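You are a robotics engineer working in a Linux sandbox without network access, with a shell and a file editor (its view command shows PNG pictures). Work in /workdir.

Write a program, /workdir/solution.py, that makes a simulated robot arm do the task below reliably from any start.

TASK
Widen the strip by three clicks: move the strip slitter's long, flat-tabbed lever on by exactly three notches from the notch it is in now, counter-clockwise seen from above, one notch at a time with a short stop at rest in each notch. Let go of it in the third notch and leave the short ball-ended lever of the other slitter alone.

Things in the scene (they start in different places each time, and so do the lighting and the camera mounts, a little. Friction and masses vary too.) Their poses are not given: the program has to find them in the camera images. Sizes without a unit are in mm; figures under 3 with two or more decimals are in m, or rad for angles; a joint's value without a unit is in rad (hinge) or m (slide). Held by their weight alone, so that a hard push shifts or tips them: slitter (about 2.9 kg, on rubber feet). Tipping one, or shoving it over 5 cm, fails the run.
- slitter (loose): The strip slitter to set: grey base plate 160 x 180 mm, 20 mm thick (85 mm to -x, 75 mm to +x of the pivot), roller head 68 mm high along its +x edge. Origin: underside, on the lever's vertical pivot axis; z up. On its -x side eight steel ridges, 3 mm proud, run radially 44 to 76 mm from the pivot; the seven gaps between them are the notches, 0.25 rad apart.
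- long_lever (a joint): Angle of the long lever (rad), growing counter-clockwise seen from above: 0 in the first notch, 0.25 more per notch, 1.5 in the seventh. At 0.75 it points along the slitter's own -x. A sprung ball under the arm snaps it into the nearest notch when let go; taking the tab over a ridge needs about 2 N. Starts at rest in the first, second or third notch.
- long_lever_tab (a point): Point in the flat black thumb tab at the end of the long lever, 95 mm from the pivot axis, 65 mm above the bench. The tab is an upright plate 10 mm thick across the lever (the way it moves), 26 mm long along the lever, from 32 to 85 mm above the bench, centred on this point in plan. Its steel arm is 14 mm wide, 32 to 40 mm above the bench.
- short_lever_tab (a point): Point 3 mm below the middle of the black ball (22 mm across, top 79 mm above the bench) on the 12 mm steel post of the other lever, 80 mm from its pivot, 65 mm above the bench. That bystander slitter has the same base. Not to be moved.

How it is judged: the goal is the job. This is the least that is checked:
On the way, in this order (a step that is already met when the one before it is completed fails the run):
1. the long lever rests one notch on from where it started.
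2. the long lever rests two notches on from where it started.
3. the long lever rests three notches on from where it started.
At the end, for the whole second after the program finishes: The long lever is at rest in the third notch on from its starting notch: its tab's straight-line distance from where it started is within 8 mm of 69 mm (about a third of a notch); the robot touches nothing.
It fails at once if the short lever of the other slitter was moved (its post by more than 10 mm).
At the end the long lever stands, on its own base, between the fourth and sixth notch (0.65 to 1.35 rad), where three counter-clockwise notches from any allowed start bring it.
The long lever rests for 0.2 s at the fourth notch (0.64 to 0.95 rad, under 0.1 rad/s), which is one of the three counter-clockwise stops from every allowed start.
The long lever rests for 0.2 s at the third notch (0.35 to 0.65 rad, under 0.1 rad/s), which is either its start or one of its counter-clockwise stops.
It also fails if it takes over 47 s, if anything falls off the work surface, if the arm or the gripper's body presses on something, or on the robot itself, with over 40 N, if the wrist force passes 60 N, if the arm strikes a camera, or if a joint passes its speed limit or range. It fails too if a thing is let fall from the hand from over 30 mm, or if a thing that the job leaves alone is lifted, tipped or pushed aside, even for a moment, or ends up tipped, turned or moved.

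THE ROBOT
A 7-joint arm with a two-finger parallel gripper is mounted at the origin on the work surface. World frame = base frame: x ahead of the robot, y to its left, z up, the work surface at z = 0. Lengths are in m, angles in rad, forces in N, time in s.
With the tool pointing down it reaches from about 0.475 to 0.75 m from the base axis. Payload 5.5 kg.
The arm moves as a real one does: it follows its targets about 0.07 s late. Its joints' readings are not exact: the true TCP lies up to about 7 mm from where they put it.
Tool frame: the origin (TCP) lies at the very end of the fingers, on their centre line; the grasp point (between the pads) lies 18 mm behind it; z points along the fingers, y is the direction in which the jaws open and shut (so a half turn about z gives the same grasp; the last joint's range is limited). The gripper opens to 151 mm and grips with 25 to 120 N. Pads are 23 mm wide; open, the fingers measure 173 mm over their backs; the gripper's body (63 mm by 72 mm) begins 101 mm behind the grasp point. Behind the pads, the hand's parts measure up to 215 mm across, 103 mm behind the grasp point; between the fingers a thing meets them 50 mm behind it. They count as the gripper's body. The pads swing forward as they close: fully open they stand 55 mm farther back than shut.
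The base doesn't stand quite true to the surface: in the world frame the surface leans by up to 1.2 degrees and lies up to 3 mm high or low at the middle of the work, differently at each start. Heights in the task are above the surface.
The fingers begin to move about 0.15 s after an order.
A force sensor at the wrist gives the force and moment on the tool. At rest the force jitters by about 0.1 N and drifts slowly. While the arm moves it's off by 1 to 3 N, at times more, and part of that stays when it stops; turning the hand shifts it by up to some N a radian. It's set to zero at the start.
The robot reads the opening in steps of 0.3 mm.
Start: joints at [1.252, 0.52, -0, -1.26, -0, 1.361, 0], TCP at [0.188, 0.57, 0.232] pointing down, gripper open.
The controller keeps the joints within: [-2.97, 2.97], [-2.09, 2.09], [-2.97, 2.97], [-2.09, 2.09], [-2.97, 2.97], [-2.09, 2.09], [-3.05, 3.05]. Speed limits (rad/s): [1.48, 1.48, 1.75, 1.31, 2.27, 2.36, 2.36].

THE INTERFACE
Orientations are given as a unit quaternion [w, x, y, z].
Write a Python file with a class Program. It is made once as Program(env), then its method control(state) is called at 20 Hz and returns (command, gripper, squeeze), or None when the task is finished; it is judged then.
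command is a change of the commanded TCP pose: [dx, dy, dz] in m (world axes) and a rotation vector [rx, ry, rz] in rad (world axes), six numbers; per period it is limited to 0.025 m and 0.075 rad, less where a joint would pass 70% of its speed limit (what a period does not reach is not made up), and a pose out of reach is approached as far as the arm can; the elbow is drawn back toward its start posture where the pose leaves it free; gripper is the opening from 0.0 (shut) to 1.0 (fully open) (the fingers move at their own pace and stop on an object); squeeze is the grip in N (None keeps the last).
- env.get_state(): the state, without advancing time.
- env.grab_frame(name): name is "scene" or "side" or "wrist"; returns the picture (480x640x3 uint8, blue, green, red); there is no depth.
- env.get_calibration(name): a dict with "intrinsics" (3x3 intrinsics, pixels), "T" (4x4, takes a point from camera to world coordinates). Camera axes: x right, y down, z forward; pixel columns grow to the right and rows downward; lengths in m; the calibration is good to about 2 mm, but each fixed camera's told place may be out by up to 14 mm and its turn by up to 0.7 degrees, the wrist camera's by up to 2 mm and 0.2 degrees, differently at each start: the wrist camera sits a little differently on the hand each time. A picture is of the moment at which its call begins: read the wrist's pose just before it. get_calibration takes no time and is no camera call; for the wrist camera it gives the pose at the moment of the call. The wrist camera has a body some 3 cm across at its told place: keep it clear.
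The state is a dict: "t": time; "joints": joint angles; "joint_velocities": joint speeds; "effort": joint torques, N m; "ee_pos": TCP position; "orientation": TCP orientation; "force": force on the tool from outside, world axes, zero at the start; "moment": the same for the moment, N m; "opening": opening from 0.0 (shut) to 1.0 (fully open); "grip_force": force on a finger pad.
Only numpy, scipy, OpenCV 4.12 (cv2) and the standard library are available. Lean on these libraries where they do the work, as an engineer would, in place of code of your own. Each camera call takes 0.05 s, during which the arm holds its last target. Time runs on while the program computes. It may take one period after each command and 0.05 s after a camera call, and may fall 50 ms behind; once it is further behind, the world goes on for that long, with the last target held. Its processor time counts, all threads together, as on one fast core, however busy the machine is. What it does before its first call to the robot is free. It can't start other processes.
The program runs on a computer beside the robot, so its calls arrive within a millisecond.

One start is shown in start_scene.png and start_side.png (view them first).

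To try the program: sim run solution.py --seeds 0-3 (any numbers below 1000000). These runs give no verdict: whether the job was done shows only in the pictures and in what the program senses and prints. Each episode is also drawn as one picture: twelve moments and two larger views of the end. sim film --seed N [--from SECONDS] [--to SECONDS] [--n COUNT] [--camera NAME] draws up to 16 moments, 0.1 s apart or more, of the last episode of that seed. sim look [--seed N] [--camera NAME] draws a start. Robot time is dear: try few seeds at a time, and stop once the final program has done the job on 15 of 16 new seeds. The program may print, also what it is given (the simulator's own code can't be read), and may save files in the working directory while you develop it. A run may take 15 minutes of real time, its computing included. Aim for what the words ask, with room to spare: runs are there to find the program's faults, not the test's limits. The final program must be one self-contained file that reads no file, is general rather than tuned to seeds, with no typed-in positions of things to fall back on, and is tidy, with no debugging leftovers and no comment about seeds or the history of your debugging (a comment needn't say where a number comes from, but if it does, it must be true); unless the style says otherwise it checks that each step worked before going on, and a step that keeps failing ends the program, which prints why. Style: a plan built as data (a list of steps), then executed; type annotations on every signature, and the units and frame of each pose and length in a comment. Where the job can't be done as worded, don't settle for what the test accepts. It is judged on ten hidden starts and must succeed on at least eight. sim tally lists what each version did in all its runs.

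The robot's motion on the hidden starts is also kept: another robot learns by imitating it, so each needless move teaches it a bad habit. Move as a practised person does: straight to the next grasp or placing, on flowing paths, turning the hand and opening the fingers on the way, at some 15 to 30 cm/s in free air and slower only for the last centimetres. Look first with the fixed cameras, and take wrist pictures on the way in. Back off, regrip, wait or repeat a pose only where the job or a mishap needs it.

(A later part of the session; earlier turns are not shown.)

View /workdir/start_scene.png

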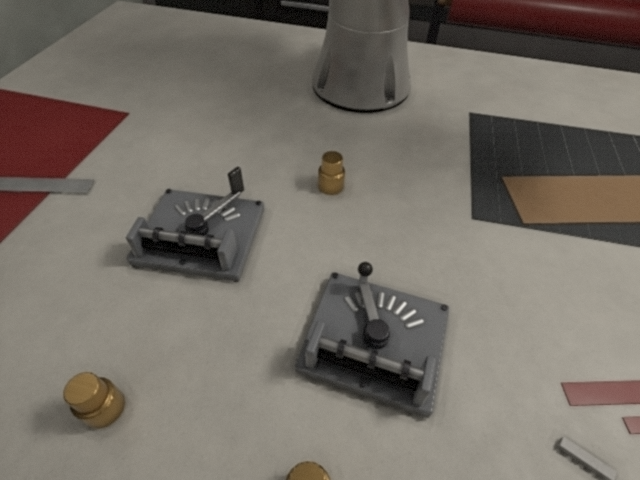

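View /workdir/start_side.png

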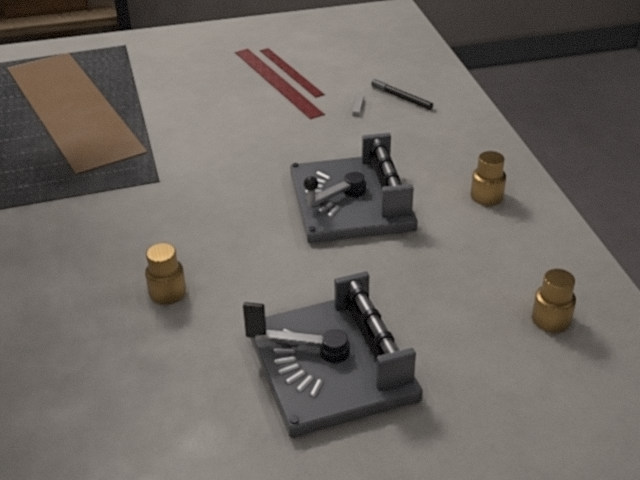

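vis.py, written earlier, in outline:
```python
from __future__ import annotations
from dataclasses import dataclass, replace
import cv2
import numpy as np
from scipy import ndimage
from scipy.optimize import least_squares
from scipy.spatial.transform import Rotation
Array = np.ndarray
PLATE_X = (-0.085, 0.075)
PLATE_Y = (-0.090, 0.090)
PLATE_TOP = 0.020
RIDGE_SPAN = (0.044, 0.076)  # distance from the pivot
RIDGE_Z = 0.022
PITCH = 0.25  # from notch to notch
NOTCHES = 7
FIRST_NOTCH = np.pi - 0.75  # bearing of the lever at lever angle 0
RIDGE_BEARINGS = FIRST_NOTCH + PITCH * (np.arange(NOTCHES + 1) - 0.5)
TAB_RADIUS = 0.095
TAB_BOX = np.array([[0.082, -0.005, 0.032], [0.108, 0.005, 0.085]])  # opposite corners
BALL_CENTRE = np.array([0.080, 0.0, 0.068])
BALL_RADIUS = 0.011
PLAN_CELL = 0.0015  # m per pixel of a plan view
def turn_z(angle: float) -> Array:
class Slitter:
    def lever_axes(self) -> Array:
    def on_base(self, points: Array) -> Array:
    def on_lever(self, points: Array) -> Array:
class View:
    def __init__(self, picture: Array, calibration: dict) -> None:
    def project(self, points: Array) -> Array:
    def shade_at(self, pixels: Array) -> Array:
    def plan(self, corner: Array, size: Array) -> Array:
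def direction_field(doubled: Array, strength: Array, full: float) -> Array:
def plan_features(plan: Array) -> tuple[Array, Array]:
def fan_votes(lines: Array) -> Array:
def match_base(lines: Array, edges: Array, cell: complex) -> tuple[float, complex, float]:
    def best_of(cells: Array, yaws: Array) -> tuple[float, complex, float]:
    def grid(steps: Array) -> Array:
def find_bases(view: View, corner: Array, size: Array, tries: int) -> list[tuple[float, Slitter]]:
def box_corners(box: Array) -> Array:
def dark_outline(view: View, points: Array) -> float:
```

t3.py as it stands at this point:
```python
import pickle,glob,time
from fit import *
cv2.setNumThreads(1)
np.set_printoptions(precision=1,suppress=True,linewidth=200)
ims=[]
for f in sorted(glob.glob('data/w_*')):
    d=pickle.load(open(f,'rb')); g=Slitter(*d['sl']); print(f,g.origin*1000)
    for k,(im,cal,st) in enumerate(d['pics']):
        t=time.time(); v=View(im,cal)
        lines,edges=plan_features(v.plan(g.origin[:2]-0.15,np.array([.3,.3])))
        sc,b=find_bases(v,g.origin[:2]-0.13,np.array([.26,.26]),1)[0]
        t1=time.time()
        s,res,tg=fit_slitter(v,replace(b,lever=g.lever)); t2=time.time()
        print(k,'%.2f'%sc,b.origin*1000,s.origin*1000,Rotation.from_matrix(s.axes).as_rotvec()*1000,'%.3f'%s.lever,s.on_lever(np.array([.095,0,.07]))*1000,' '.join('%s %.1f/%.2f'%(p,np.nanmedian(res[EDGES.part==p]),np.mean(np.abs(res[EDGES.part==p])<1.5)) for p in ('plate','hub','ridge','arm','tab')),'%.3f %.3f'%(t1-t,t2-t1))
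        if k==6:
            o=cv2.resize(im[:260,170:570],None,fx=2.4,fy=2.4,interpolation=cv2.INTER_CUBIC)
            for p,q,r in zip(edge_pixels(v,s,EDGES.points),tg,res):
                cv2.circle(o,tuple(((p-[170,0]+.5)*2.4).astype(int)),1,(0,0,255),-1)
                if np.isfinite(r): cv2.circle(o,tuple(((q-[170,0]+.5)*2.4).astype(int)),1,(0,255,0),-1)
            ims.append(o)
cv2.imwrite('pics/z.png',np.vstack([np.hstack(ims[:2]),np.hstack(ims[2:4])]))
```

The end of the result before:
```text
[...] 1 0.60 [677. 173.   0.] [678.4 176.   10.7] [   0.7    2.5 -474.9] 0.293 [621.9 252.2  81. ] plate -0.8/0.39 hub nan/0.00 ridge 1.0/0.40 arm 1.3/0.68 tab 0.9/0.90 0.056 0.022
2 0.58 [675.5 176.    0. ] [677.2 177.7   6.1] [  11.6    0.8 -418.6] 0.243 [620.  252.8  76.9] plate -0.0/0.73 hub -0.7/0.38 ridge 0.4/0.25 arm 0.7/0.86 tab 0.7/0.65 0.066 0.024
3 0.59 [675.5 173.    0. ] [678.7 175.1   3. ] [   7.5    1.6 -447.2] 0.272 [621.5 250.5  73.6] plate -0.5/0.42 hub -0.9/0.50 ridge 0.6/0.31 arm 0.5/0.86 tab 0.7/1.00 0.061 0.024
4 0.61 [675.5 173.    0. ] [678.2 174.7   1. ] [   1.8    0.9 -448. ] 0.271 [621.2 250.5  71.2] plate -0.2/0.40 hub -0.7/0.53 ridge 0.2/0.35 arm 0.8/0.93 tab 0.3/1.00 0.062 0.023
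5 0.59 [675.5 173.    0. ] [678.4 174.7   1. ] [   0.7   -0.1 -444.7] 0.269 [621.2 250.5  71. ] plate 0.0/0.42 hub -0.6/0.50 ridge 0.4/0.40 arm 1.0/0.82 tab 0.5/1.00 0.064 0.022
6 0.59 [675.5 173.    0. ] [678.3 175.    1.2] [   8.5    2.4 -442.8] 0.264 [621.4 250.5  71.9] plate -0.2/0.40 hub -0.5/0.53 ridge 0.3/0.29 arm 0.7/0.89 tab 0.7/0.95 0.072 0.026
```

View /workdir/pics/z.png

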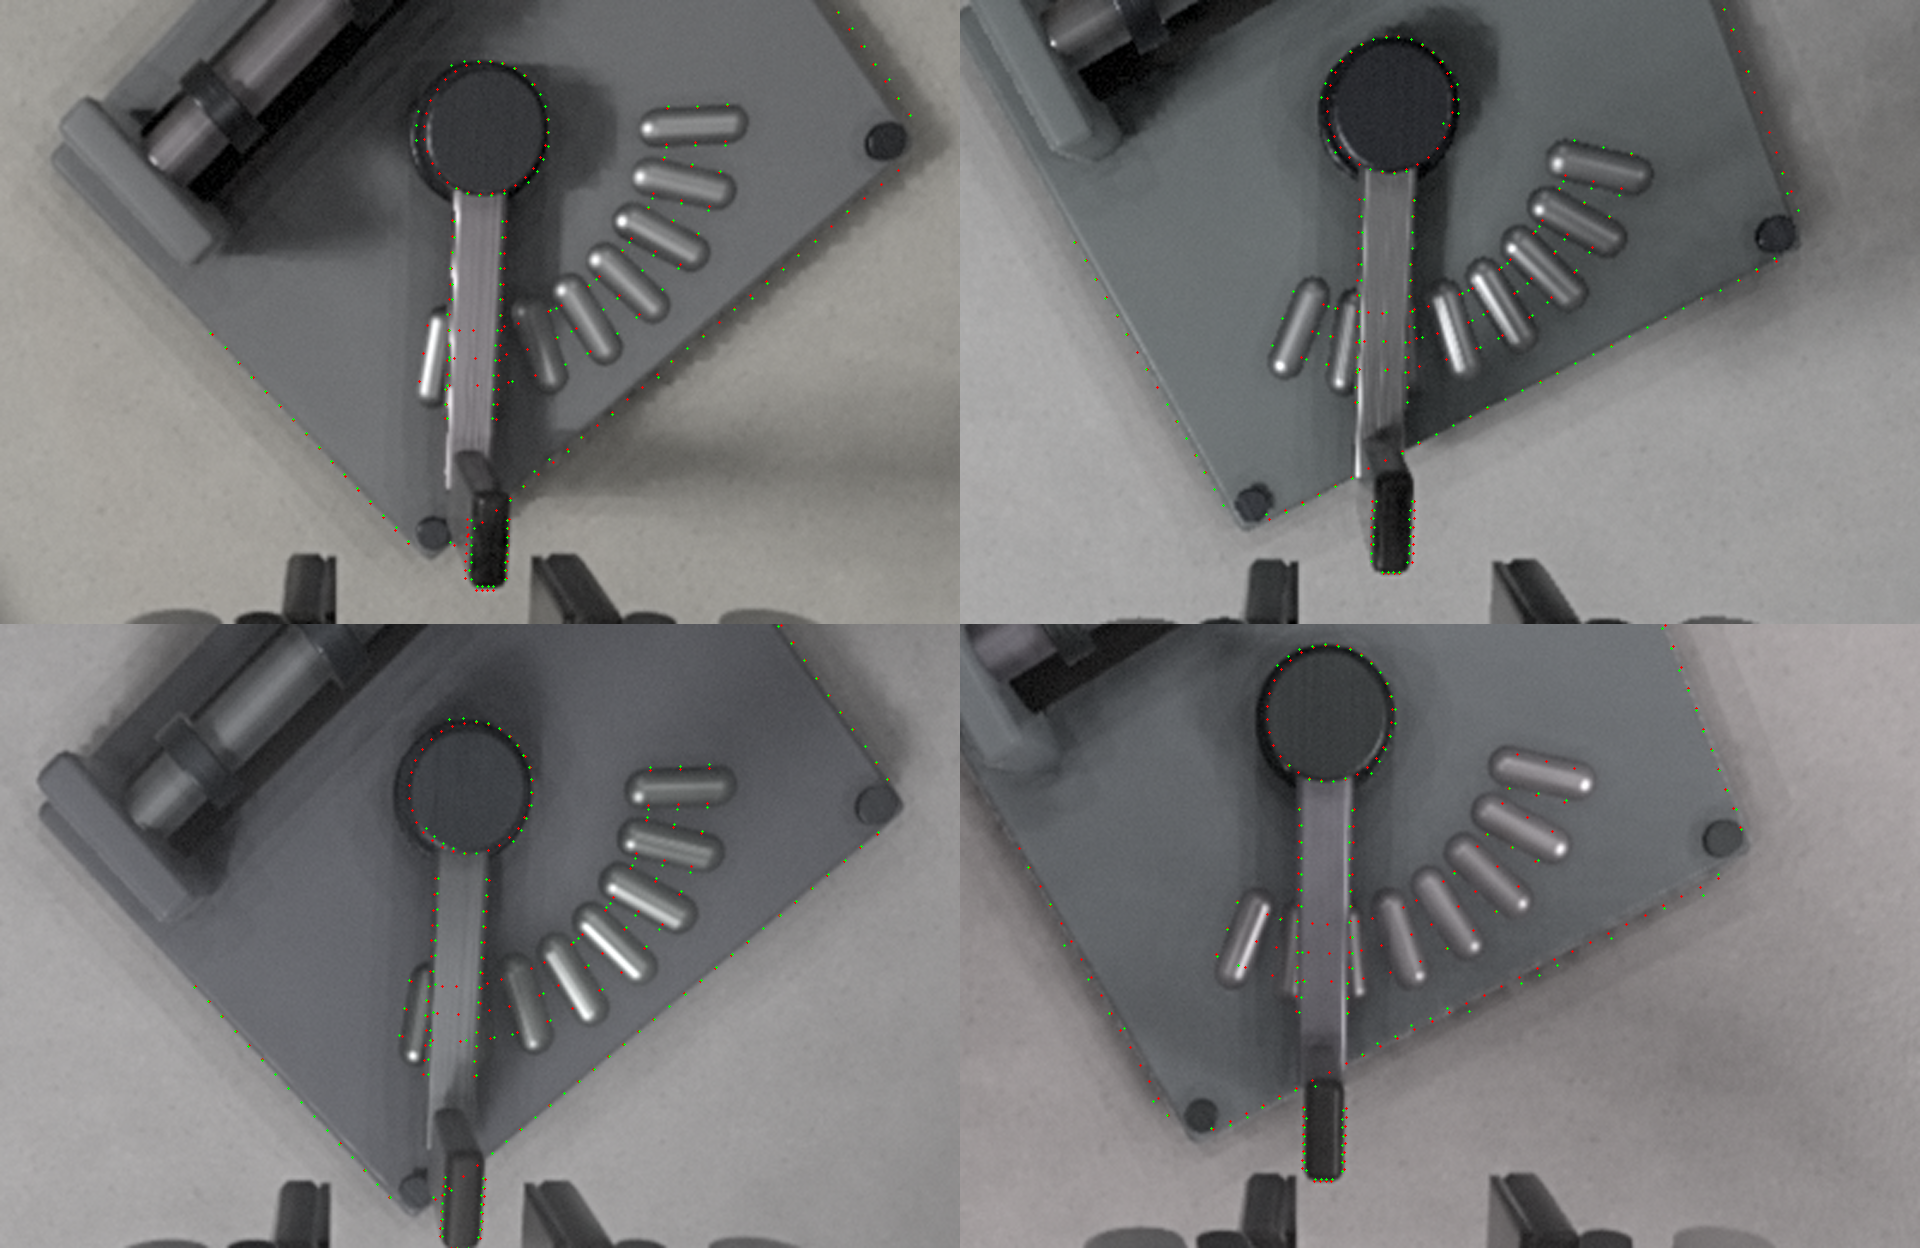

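```bash
cd /workdir; cat > fit.py <<'E'
from vis import *
import os
G=eval(os.environ.get('G','{}'))
HUB_RADIUS = G.get('hr',0.018)
HUB_TOP = G.get('hz',0.030)
RIDGE_HALF_WIDTH = G.get('rw',0.0038)
RIDGE_END=G.get('re',0.003)
SCREW=G.get('sc',(-0.077,0.082,0.023)); SCREW_RADIUS=G.get('sr',0.005)
ARM_HALF_WIDTH = 0.007
ARM_TOP = 0.038
DARK, STEP, GROOVE = range(3)

@dataclass(frozen=True)
class Edges:
    points: Array
    outward: Array
    on_lever: Array
    look: Array
    part: Array

def slitter_edges() -> Edges:
    rows = []

    def add(start, end, count, outward, part, look, on_lever=False, axes=np.eye(3)):
        rows.extend((axes @ point, axes @ outward, on_lever, look, part) for point in np.linspace(start, end, count))
    def circle(c,r,n,part):
        for b in np.linspace(0, 2 * np.pi, n, endpoint=False):
            o=turn_z(b)[:,0]; rows.append((c+r*o,o,False,DARK,part))
    (near, thin, _), (far, _, top) = TAB_BOX
    add((PLATE_X[0], -0.08, PLATE_TOP), (PLATE_X[0], 0.08, PLATE_TOP), 24, (-1, 0, 0), "plate", STEP)
    add((far, -0.002, top), (far, 0.002, top), 4, (1, 0, 0), "tab", DARK, True)
    for side in (-1, 1):
        add((-0.075, side * PLATE_Y[1], PLATE_TOP), (0.01, side * PLATE_Y[1], PLATE_TOP), 12, (0, side, 0), "plate", STEP)
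        add((0.022, side * ARM_HALF_WIDTH, ARM_TOP), (0.074, side * ARM_HALF_WIDTH, ARM_TOP), 14, (0, side, 0), "arm", STEP,True)
        add((near + 0.008, -side * thin, top), (far - 0.003, -side * thin, top), 8, (0, side, 0), "tab", DARK, True)
        circle(np.array(SCREW)*[1,side,1],SCREW_RADIUS,12,'screw')
        for bearing in RIDGE_BEARINGS:
            add((0.052, side * RIDGE_HALF_WIDTH, PLATE_TOP), (0.070, side * RIDGE_HALF_WIDTH, PLATE_TOP), 4, (0, side, 0), "ridge", GROOVE, axes=turn_z(bearing))
            e=(0.06+side*G.get('rl',0.016),0,PLATE_TOP)
            add(e,e,1,(side,0,0),'rend',GROOVE,axes=turn_z(bearing))
    circle(np.array([0,0,HUB_TOP]),HUB_RADIUS,32,'hub')
    return Edges(*(np.array(column) for column in zip(*rows)))

EDGES = slitter_edges()

def edge_pixels(view, slitter, points):
    return view.project(np.where(EDGES.on_lever[:, None], slitter.on_lever(points), slitter.on_base(points)))

def find_edges(view, slitter, reach):
    pixels = edge_pixels(view, slitter, EDGES.points)
    normals = edge_pixels(view, slitter, EDGES.points + 0.001 * EDGES.outward) - pixels
    scale = np.linalg.norm(normals, axis=1, keepdims=True)
    normals /= scale
    steps = np.linspace(-1, 1, 41) * reach * 1000 * scale.mean()
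    at = pixels[:, None] + steps[:, None] * normals[:, None]
    inner,mid,outer=(view.shade_at(at + k*normals[:, None]) for k in (-1,0,1))
    rise = np.nan_to_num(np.choose(EDGES.look[:,None],[outer-inner,np.abs(outer-inner),2*(outer+inner-2*mid)]))
    peaks = (rise == ndimage.maximum_filter1d(rise, 3, axis=1)) & (rise > 0.04)
    peaks[:, [0, -1]] = False
    best = np.argmax(peaks * np.sqrt(np.abs(rise)) * np.exp(-np.linspace(-1, 1, 41) ** 2), axis=1)
    rows = np.arange(len(best))
    return at[rows, best], normals, peaks[rows, best]

def fit_slitter(view, guess):
    def moved(change):
        return Slitter(guess.origin + change[:3], Rotation.from_rotvec(change[3:6]).as_matrix() @ guess.axes, guess.lever + change[6])
    doubt = np.array([0.01, 0.01, 0.004, G.get('t',0.01), G.get('t',0.01), 0.1, 0.1])
    change = np.zeros(7)
    for reach in (0.005, 0.003, 0.002):
        targets, normals, seen = find_edges(view, moved(change), reach)
        def misses(change):
            gaps = ((edge_pixels(view, moved(change), EDGES.points) - targets) * normals).sum(axis=1)
            return np.concatenate([gaps[seen], change / doubt])
        change = least_squares(misses, change, loss="soft_l1", f_scale=0.7, x_scale=doubt, max_nfev=6).x
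    res=np.full(len(seen),np.nan); res[seen]=misses(change)[:-7]
    return moved(change), res, targets
E
sed -i "s/('plate','hub','ridge','arm','tab')/('plate','hub','ridge','rend','screw','arm','tab')/; s/for k,(im,cal,st) in enumerate(d\['pics'\]):/for k,(im,cal,st) in list(enumerate(d['pics']))[2:]:/" t3.py; python3 -W ignore t3.py
```

View /workdir/pics/z.png

```text
data/w_5640.pkl [ 564. -168.    0.]
2 0.70 [ 558.5 -179.5    0. ] [ 558.3 -182.7   -3.5] [  5.3 -24.9  82.9] 0.000 [ 482.  -124.4   65. ] plate 0.5/0.81 hub -1.2/0.47 ridge -0.6/0.91 rend 1.3/0.38 screw -0.0/0.79 arm 0.2/0.89 tab 0.2/1.00 0.086 0.034
3 0.70 [ 560. -181.    0.] [ 558.4 -182.8   -3. ] [ 23.9 -41.1  79.9] -0.016 [ 482.1 -124.4   65.5] plate 0.4/0.85 hub -0.6/0.88 ridge -0.5/0.83 rend 1.1/0.44 screw -0.0/0.75 arm 0.5/0.93 tab 0.4/0.95 0.069 0.031
4 0.67 [ 560. -181.    0.] [ 558.4 -182.9   -2.8] [ 23.9 -42.9  80.5] -0.017 [ 482.  -124.4   65.6] plate 0.2/0.85 hub -0.5/0.75 ridge -0.7/0.78 rend 0.9/0.38 screw 0.1/0.75 arm 0.4/0.71 tab 0.7/0.95 0.066 0.029
5 0.66 [ 558.5 -185.5    0. ] [ 558.4 -182.9   -2.9] [ 24.8 -41.6  81. ] -0.018 [ 482.1 -124.6   65.7] plate 0.4/0.81 hub -0.6/0.75 ridge -0.9/0.83 rend 1.1/0.38 screw 0.1/0.71 arm 0.3/0.86 tab 0.7/0.85 0.067 0.030
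6 0.64 [ 558.5 -182.5    0. ] [ 558.3 -182.9   -2.8] [ 26.3 -37.8  81.4] -0.016 [ 482.2 -124.7   66.1] plate 0.2/0.81 hub -0.8/0.75 ridge -0.9/0.78 rend 0.7/0.44 screw 0.2/0.75 arm 0.5/0.82 tab 0.9/0.65 0.072 0.032
data/w_5775.pkl [577.5 169.5   0. ]
2 0.75 [581.  162.5   0. ] [581.5 161.2   1.6] [  42.1  -16.7 -414.3] 0.235 [523.  234.6  73. ] plate 0.1/0.79 hub -0.3/0.78 ridge -0.7/0.84 rend 1.2/0.44 screw -0.0/0.88 arm 0.4/0.86 tab 0.3/0.90 0.068 0.030
3 0.76 [581.  162.5   0. ] [581.5 161.5   0.4] [  40.1  -16.9 -413.1] 0.235 [522.8 235.   71.7] plate -0.1/0.90 hub -0.3/0.94 ridge -0.8/0.88 rend 1.2/0.38 screw -0.1/0.83 arm 0.5/0.89 tab 0.5/0.95 0.070 0.031
4 0.75 [581.  162.5   0. ] [581.5 161.3   0.6] [  35.   -17.2 -413.5] 0.238 [522.7 235.1  71.5] plate 0.1/0.83 hub -0.2/0.91 ridge -1.0/0.80 rend 1.2/0.44 screw -0.2/0.88 arm 0.7/0.86 tab 0.6/0.90 0.069 0.029
5 0.74 [581.  162.5   0. ] [581.5 161.4   0.9] [  39.3  -17.6 -413.5] 0.236 [522.8 235.   72. ] plate 0.1/0.83 hub -0.2/0.88 ridge -1.0/0.73 rend 1.3/0.44 screw -0.2/0.79 arm 0.7/0.79 tab 0.8/0.65 0.066 0.029
6 0.74 [581.  162.5   0. ] [581.4 161.2   0.7] [  28.8  -13.1 -413.5] 0.244 [522.5 234.9  71.6] plate 0.1/0.75 hub -0.3/0.88 ridge -1.1/0.75 rend 1.0/0.50 screw -0.6/0.75 arm 0.7/0.93 tab 0.6/0.75 0.069 0.034
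data/w_5954.pkl [ 595.5 -172.5    0. ]
2 0.75 [ 585.5 -181.     0. ] [ 587.  -182.5   -0.9] [ 12.1   9.8 446.8] -0.007 [ 497.4 -154.1   70.4] plate -0.0/0.96 hub -1.2/0.56 ridge -0.5/0.86 rend 0.7/0.44 screw -0.3/0.62 arm 0.8/0.79 tab 0.3/1.00 0.064 0.030
3 0.73 [ 585.5 -181.     0. ] [ 587.3 -182.4    0.4] [ 20.4   2.4 442.7] -0.013 [ 497.7 -153.8   71.5] plate -0.1/0.90 hub -0.6/0.91 ridge -0.6/0.84 rend 0.8/0.44 screw 0.3/0.67 arm 0.3/0.89 tab 0.5/1.00 0.065 0.029
4 0.73 [ 587.  -182.5    0. ] [ 587.6 -182.6    1. ] [  6.9   3.2 445.3] -0.006 [ 497.5 -153.9   71.6] plate -0.1/0.90 hub -0.5/0.88 ridge -0.9/0.77 rend 0.8/0.44 screw -0.4/0.67 arm 0.5/0.71 tab 0.6/1.00 0.065 0.028
5 0.74 [ 587.  -182.5    0. ] [ 587.7 -182.6    1.2] [  7.5   3.2 445.7] -0.007 [ 497.6 -154.    71.8] plate -0.0/0.88 hub -0.4/0.91 ridge -1.0/0.75 rend 0.8/0.50 screw -0.3/0.75 arm 0.9/0.61 tab 0.6/1.00 0.064 0.027
6 0.74 [ 587.  -182.5    0. ] [ 587.6 -182.6    1.2] [  8.6   3.5 445.6] -0.007 [ 497.6 -154.    71.9] plate -0.1/0.88 hub -0.6/0.88 ridge -1.0/0.66 rend 0.8/0.44 screw -0.4/0.67 arm 0.5/0.64 tab 0.7/1.00 0.065 0.028
data/w_6599.pkl [660. 177.   0.]
2 0.58 [675.5 176.    0. ] [678.2 175.3  -1.6] [  -5.5   13.8 -415.8] 0.252 [621.1 250.7  69. ] plate 0.5/0.75 hub -0.2/0.81 ridge -0.7/0.91 rend 1.1/0.50 screw -0.2/0.96 arm 0.3/0.93 tab 0.3/1.00 0.068 0.031
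3 0.59 [675.5 173.    0. ] [678.3 175.   -1.3] [ -10.4   13.8 -416.8] 0.258 [621.  250.4  69.1] plate 0.9/0.65 hub -0.3/0.97 ridge -0.9/0.88 rend 0.5/0.44 screw -0.3/0.92 arm 0.4/1.00 tab 0.4/1.00 0.065 0.031
4 0.61 [675.5 173.    0. ] [678.1 175.1  -0.3] [ -12.1   19.8 -417.4] 0.263 [620.9 250.3  70.4] plate 0.9/0.56 hub -0.5/0.97 ridge -0.8/0.84 rend 1.3/0.44 screw -0.3/1.00 arm 0.4/1.00 tab 0.3/1.00 0.070 0.028
5 0.59 [675.5 173.    0. ] [678.5 175.   -0.7] [  -5.2    3.  -418.5] 0.252 [621.  250.7  69.2] plate 0.8/0.67 hub -0.4/0.94 ridge -0.9/0.75 rend 1.1/0.38 screw -0.4/0.83 arm 0.5/0.82 tab 0.4/1.00 0.062 0.028
6 0.59 [675.5 173.    0. ] [678.4 175.   -0.8] [  -3.8    6.8 -418.1] 0.250 [621.2 250.6  69.4] plate 0.9/0.62 hub -0.5/0.94 ridge -1.0/0.72 rend 1.2/0.38 screw -0.3/0.88 arm 0.5/0.86 tab 0.6/1.00 0.066 0.028
```

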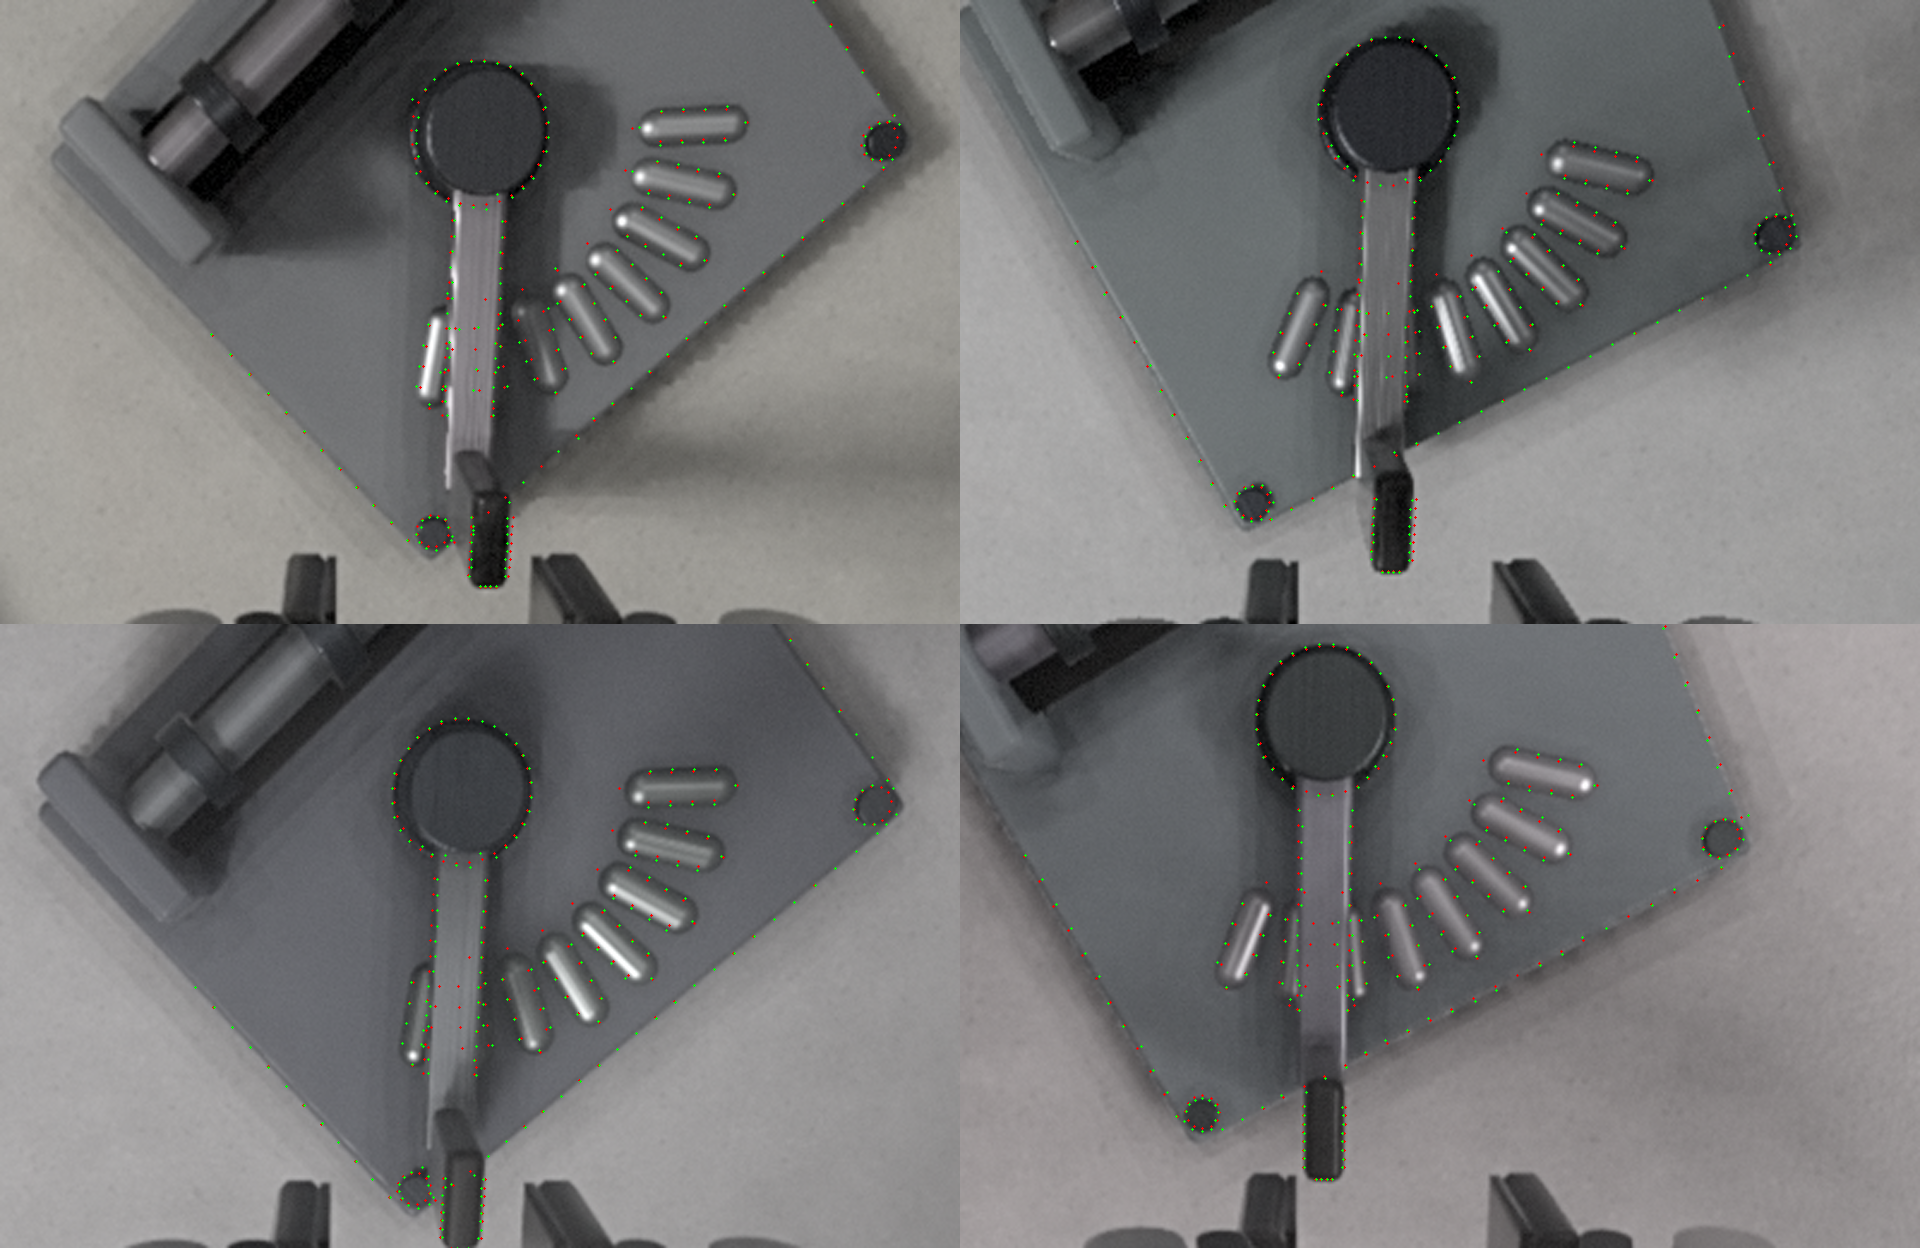

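```bash
cd /workdir; sed -i "/add(e,e,1/d; s/^ARM_HALF_WIDTH = 0.007/ARM_HALF_WIDTH = 0.0066/; s/-side \* thin, top/side*0.0046, top/g" fit.py; sed -i "s/'rend',//" t3.py
for t in 0.0003 0.004 0.01; do echo T $t; G="dict(t=$t,rw=0.0044,hr=0.0183,sc=(-0.077,0.082,0.024))" python3 -W ignore t3.py | grep -v '^[45]'; done
```

```text
T 0.0003
data/w_5640.pkl [ 564. -168.    0.]
2 0.70 [ 558.5 -179.5    0. ] [ 557.7 -182.7   -5. ] [ 0.  -0.  84.5] 0.009 [ 482.4 -124.8   65. ] plate 0.9/0.77 hub -0.8/0.59 ridge 0.2/0.88 screw -0.4/0.88 arm -0.3/1.00 tab -0.3/1.00 0.077 0.032
3 0.70 [ 560. -181.    0.] [ 557.5 -182.9   -5.4] [ 0.  -0.  83.5] 0.010 [ 482.2 -125.    64.6] plate 1.1/0.69 hub -0.7/0.72 ridge 0.0/0.91 screw -0.2/0.92 arm 0.1/1.00 tab 0.1/1.00 0.066 0.026
6 0.64 [ 558.5 -182.5    0. ] [ 557.5 -183.1   -4.6] [ 0.  -0.  83.4] 0.010 [ 482.2 -125.1   65.4] plate 1.1/0.46 hub -0.8/0.59 ridge -0.1/0.92 screw -0.5/0.92 arm 0.2/1.00 tab 0.4/1.00 0.066 0.031
data/w_5775.pkl [577.5 169.5   0. ]
2 0.75 [581.  162.5   0. ] [580.9 160.5  -0. ] [   0.    -0.  -411.5] 0.259 [522.  235.1  70. ] plate 0.1/0.58 hub -0.4/0.81 ridge -0.0/0.91 screw -0.4/0.96 arm -0.1/1.00 tab 0.3/1.00 0.070 0.027
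3 0.76 [581.  162.5   0. ] [581.  160.9  -0.8] [   0.    -0.  -410.3] 0.259 [522.  235.3  69.2] plate 0.1/0.62 hub 0.1/0.84 ridge -0.2/0.92 screw -0.5/0.92 arm 0.0/1.00 tab 0.1/1.00 0.063 0.027
6 0.74 [581.  162.5   0. ] [581.  160.8  -0.3] [   0.    -0.  -410.4] 0.259 [522.  235.3  69.7] plate 0.3/0.73 hub -0.1/0.78 ridge -0.2/0.92 screw -0.5/0.83 arm 0.0/1.00 tab 0.2/1.00 0.062 0.026
data/w_5954.pkl [ 595.5 -172.5    0. ]
2 0.75 [ 585.5 -181.     0. ] [ 587.6 -182.7    0.9] [  0.    0.  446.2] -0.003 [ 497.  -154.    70.9] plate -0.0/0.96 hub -0.7/0.75 ridge -0.0/0.88 screw -0.9/0.71 arm 0.4/1.00 tab 0.1/1.00 0.065 0.027
3 0.73 [ 585.5 -181.     0. ] [ 587.5 -182.8    0.6] [  0.   0. 446.] -0.004 [ 497.  -154.    70.6] plate -0.1/0.90 hub -0.2/0.88 ridge -0.2/0.86 screw -0.6/0.67 arm 0.3/0.96 tab 0.1/1.00 0.063 0.028
6 0.74 [ 587.  -182.5    0. ] [ 587.4 -182.8    0.5] [  0.    0.  447.6] -0.005 [ 496.9 -154.1   70.5] plate 0.0/0.88 hub -0.4/0.91 ridge -0.3/0.86 screw -0.7/0.67 arm 0.5/0.96 tab 0.2/1.00 0.057 0.022
data/w_6599.pkl [660. 177.   0.]
2 0.58 [675.5 176.    0. ] [678.5 175.2  -1.5] [   0.     0.  -416.3] 0.244 [621.2 250.9  68.5] plate 0.3/0.77 hub 0.2/0.66 ridge -0.1/0.91 screw -0.2/0.96 arm 0.1/1.00 tab -0.1/1.00 0.057 0.022
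3 0.59 [675.5 173.    0. ] [678.6 175.1  -1.6] [  -0.     0.  -416.5] 0.247 [621.  250.7  68.4] plate 0.6/0.69 hub 0.1/0.91 ridge -0.3/0.89 screw -0.2/0.96 arm -0.1/1.00 tab -0.2/1.00 0.054 0.025
6 0.59 [675.5 173.    0. ] [678.5 175.   -0.8] [  -0.     0.  -419.1] 0.247 [621.2 250.7  69.2] plate 0.7/0.56 hub -0.1/0.88 ridge -0.2/0.89 screw -0.2/0.92 arm -0.1/0.89 tab -0.0/1.00 0.067 0.033
T 0.004
data/w_5640.pkl [ 564. -168.    0.]
2 0.70 [ 558.5 -179.5    0. ] [ 558.  -182.7   -4.2] [  2.3 -14.5  84.7] 0.003 [ 482.1 -124.5   64.9] plate 0.7/0.83 hub -0.7/0.56 ridge 0.1/0.88 screw -0.5/0.83 arm -0.2/1.00 tab -0.2/1.00 0.067 0.034
3 0.70 [ 560. -181.    0.] [ 557.9 -182.9   -4.3] [  9.6 -22.3  81.9] -0.003 [ 482.  -124.6   64.7] plate 0.9/0.81 hub -0.3/0.81 ridge 0.0/0.89 screw -0.1/0.83 arm 0.1/1.00 tab -0.0/1.00 0.065 0.028
6 0.64 [ 558.5 -182.5    0. ] [ 557.9 -183.    -3.8] [ 11.5 -20.7  82.6] -0.003 [ 482.  -124.8   65.4] plate 0.7/0.77 hub -0.4/0.78 ridge -0.1/0.92 screw -0.3/0.75 arm -0.0/1.00 tab 0.4/1.00 0.070 0.027
data/w_5775.pkl [577.5 169.5   0. ]
2 0.75 [581.  162.5   0. ] [580.9 160.7  -0.7] [  15.4   -1.2 -412.5] 0.251 [522.4 234.8  70.2] plate 0.2/0.58 hub -0.4/0.78 ridge -0.1/0.91 screw -0.3/0.92 arm -0.1/1.00 tab 0.1/1.00 0.072 0.025
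3 0.76 [581.  162.5   0. ] [581.1 161.3  -0.7] [  24.6   -3.7 -411.6] 0.246 [522.6 235.   70.5] plate 0.3/0.73 hub 0.1/0.78 ridge -0.2/0.91 screw -0.3/0.92 arm 0.1/1.00 tab 0.0/1.00 0.062 0.027
6 0.74 [581.  162.5   0. ] [581.  161.   -0.7] [  18.1   -5.7 -412.1] 0.249 [522.3 235.1  70. ] plate 0.3/0.75 hub -0.1/0.81 ridge -0.2/0.94 screw -0.7/0.92 arm 0.1/0.93 tab 0.1/1.00 0.065 0.028
data/w_5954.pkl [ 595.5 -172.5    0. ]
2 0.75 [ 585.5 -181.     0. ] [ 587.6 -182.7    0.7] [  0.1   2.  446.4] -0.002 [ 497.1 -154.    70.9] plate -0.0/0.94 hub -0.6/0.75 ridge -0.0/0.88 screw -0.9/0.71 arm 0.3/1.00 tab 0.1/1.00 0.059 0.027
3 0.73 [ 585.5 -181.     0. ] [ 587.4 -182.7    0.4] [  1.6   3.8 446.2] -0.004 [ 497.2 -154.    70.8] plate -0.1/0.90 hub -0.2/0.88 ridge -0.3/0.86 screw -0.6/0.67 arm 0.3/0.96 tab 0.1/1.00 0.062 0.027
6 0.74 [ 587.  -182.5    0. ] [ 587.3 -182.8    0.4] [  1.2   3.3 447.7] -0.005 [ 497.  -154.2   70.8] plate 0.0/0.85 hub -0.3/0.91 ridge -0.3/0.88 screw -0.7/0.67 arm 0.4/0.96 tab 0.1/1.00 0.061 0.025
data/w_6599.pkl [660. 177.   0.]
2 0.58 [675.5 176.    0. ] [678.5 175.2  -1.6] [  -0.1    1.9 -416.6] 0.245 [621.2 250.9  68.6] plate 0.3/0.77 hub 0.3/0.69 ridge -0.1/0.91 screw -0.2/0.96 arm 0.1/1.00 tab -0.1/1.00 0.064 0.027
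3 0.59 [675.5 173.    0. ] [678.5 175.1  -1.7] [  -2.1    1.8 -416.8] 0.249 [621.  250.7  68.3] plate 0.6/0.73 hub 0.1/0.94 ridge -0.2/0.89 screw -0.2/0.96 arm -0.0/1.00 tab -0.1/1.00 0.066 0.027
6 0.59 [675.5 173.    0. ] [678.4 175.   -1. ] [  -1.6    5.6 -418.9] 0.250 [621.2 250.6  69.3] plate 0.7/0.62 hub -0.0/0.88 ridge -0.2/0.89 screw -0.2/0.96 arm -0.0/0.93 tab -0.1/1.00 0.063 0.026
T 0.01
data/w_5640.pkl [ 564. -168.    0.]
2 0.70 [ 558.5 -179.5    0. ] [ 558.2 -182.7   -3.6] [  7.4 -25.7  83.1] -0.003 [ 482.  -124.3   65. ] plate 0.7/0.81 hub -0.8/0.62 ridge 0.1/0.88 screw -0.4/0.88 arm -0.3/0.96 tab -0.0/1.00 0.079 0.029
3 0.70 [ 560. -181.    0.] [ 558.1 -182.9   -3.8] [ 17.4 -32.   80.8] -0.010 [ 482.  -124.5   65. ] plate 0.7/0.85 hub -0.3/0.81 ridge 0.0/0.89 screw -0.1/0.79 arm 0.0/1.00 tab 0.1/1.00 0.065 0.028
6 0.64 [ 558.5 -182.5    0. ] [ 558.  -182.9   -3.4] [ 18.9 -29.4  82.7] -0.011 [ 482.  -124.7   65.6] plate 0.6/0.81 hub -0.3/0.78 ridge -0.1/0.91 screw -0.2/0.79 arm -0.0/1.00 tab 0.5/1.00 0.065 0.029
data/w_5775.pkl [577.5 169.5   0. ]
2 0.75 [581.  162.5   0. ] [581.2 160.9   0.3] [  31.4  -10.  -414. ] 0.240 [522.8 234.7  71.5] plate 0.2/0.71 hub -0.1/0.81 ridge -0.0/0.91 screw -0.2/0.88 arm -0.1/0.96 tab 0.1/1.00 0.066 0.028
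3 0.76 [581.  162.5   0. ] [581.3 161.5  -0.2] [  34.3  -10.5 -411.9] 0.239 [522.7 235.   71.2] plate 0.0/0.85 hub 0.1/0.84 ridge -0.2/0.91 screw -0.1/0.88 arm 0.1/0.93 tab 0.0/1.00 0.064 0.026
6 0.74 [581.  162.5   0. ] [581.1 161.1  -0.5] [  24.3   -7.9 -412.9] 0.245 [522.5 235.   70.4] plate 0.2/0.75 hub -0.0/0.78 ridge -0.2/0.92 screw -0.6/0.79 arm 0.1/0.93 tab 0.2/1.00 0.063 0.027
data/w_5954.pkl [ 595.5 -172.5    0. ]
2 0.75 [ 585.5 -181.     0. ] [ 587.4 -182.7    0.3] [  1.9   7.2 447.3] -0.003 [ 497.3 -154.1   71. ] plate 0.0/0.90 hub -0.6/0.69 ridge -0.1/0.88 screw -0.8/0.75 arm 0.4/1.00 tab -0.1/1.00 0.062 0.028
3 0.73 [ 585.5 -181.     0. ] [ 587.3 -182.7    0.3] [  3.1   8.  445.8] -0.003 [ 497.4 -154.1   71.1] plate -0.0/0.90 hub -0.2/0.88 ridge -0.2/0.86 screw -0.3/0.67 arm 0.4/0.96 tab 0.1/1.00 0.068 0.027
6 0.74 [ 587.  -182.5    0. ] [ 587.3 -182.8    0.4] [  2.6   6.8 447.1] -0.004 [ 497.3 -154.2   71.1] plate 0.1/0.85 hub -0.2/0.88 ridge -0.3/0.86 screw -0.6/0.67 arm 0.4/0.93 tab -0.1/1.00 0.063 0.025
data/w_6599.pkl [660. 177.   0.]
2 0.58 [675.5 176.    0. ] [678.3 175.2  -1.7] [  -3.2    8.7 -416.2] 0.249 [621.2 250.7  68.7] plate 0.4/0.77 hub 0.1/0.75 ridge -0.1/0.91 screw -0.2/0.92 arm 0.2/1.00 tab -0.1/1.00 0.064 0.026
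3 0.59 [675.5 173.    0. ] [678.5 175.   -1.9] [  -6.5    5.5 -416.8] 0.253 [620.9 250.6  68.1] plate 0.7/0.75 hub -0.0/0.94 ridge -0.2/0.89 screw -0.3/0.92 arm -0.1/1.00 tab -0.2/1.00 0.067 0.027
6 0.59 [675.5 173.    0. ] [678.3 175.   -1.2] [  -2.8   11.6 -419. ] 0.253 [621.3 250.4  69.4] plate 0.8/0.69 hub -0.1/0.88 ridge -0.3/0.89 screw -0.4/1.00 arm 0.1/0.93 tab -0.1/1.00 0.062 0.026
```

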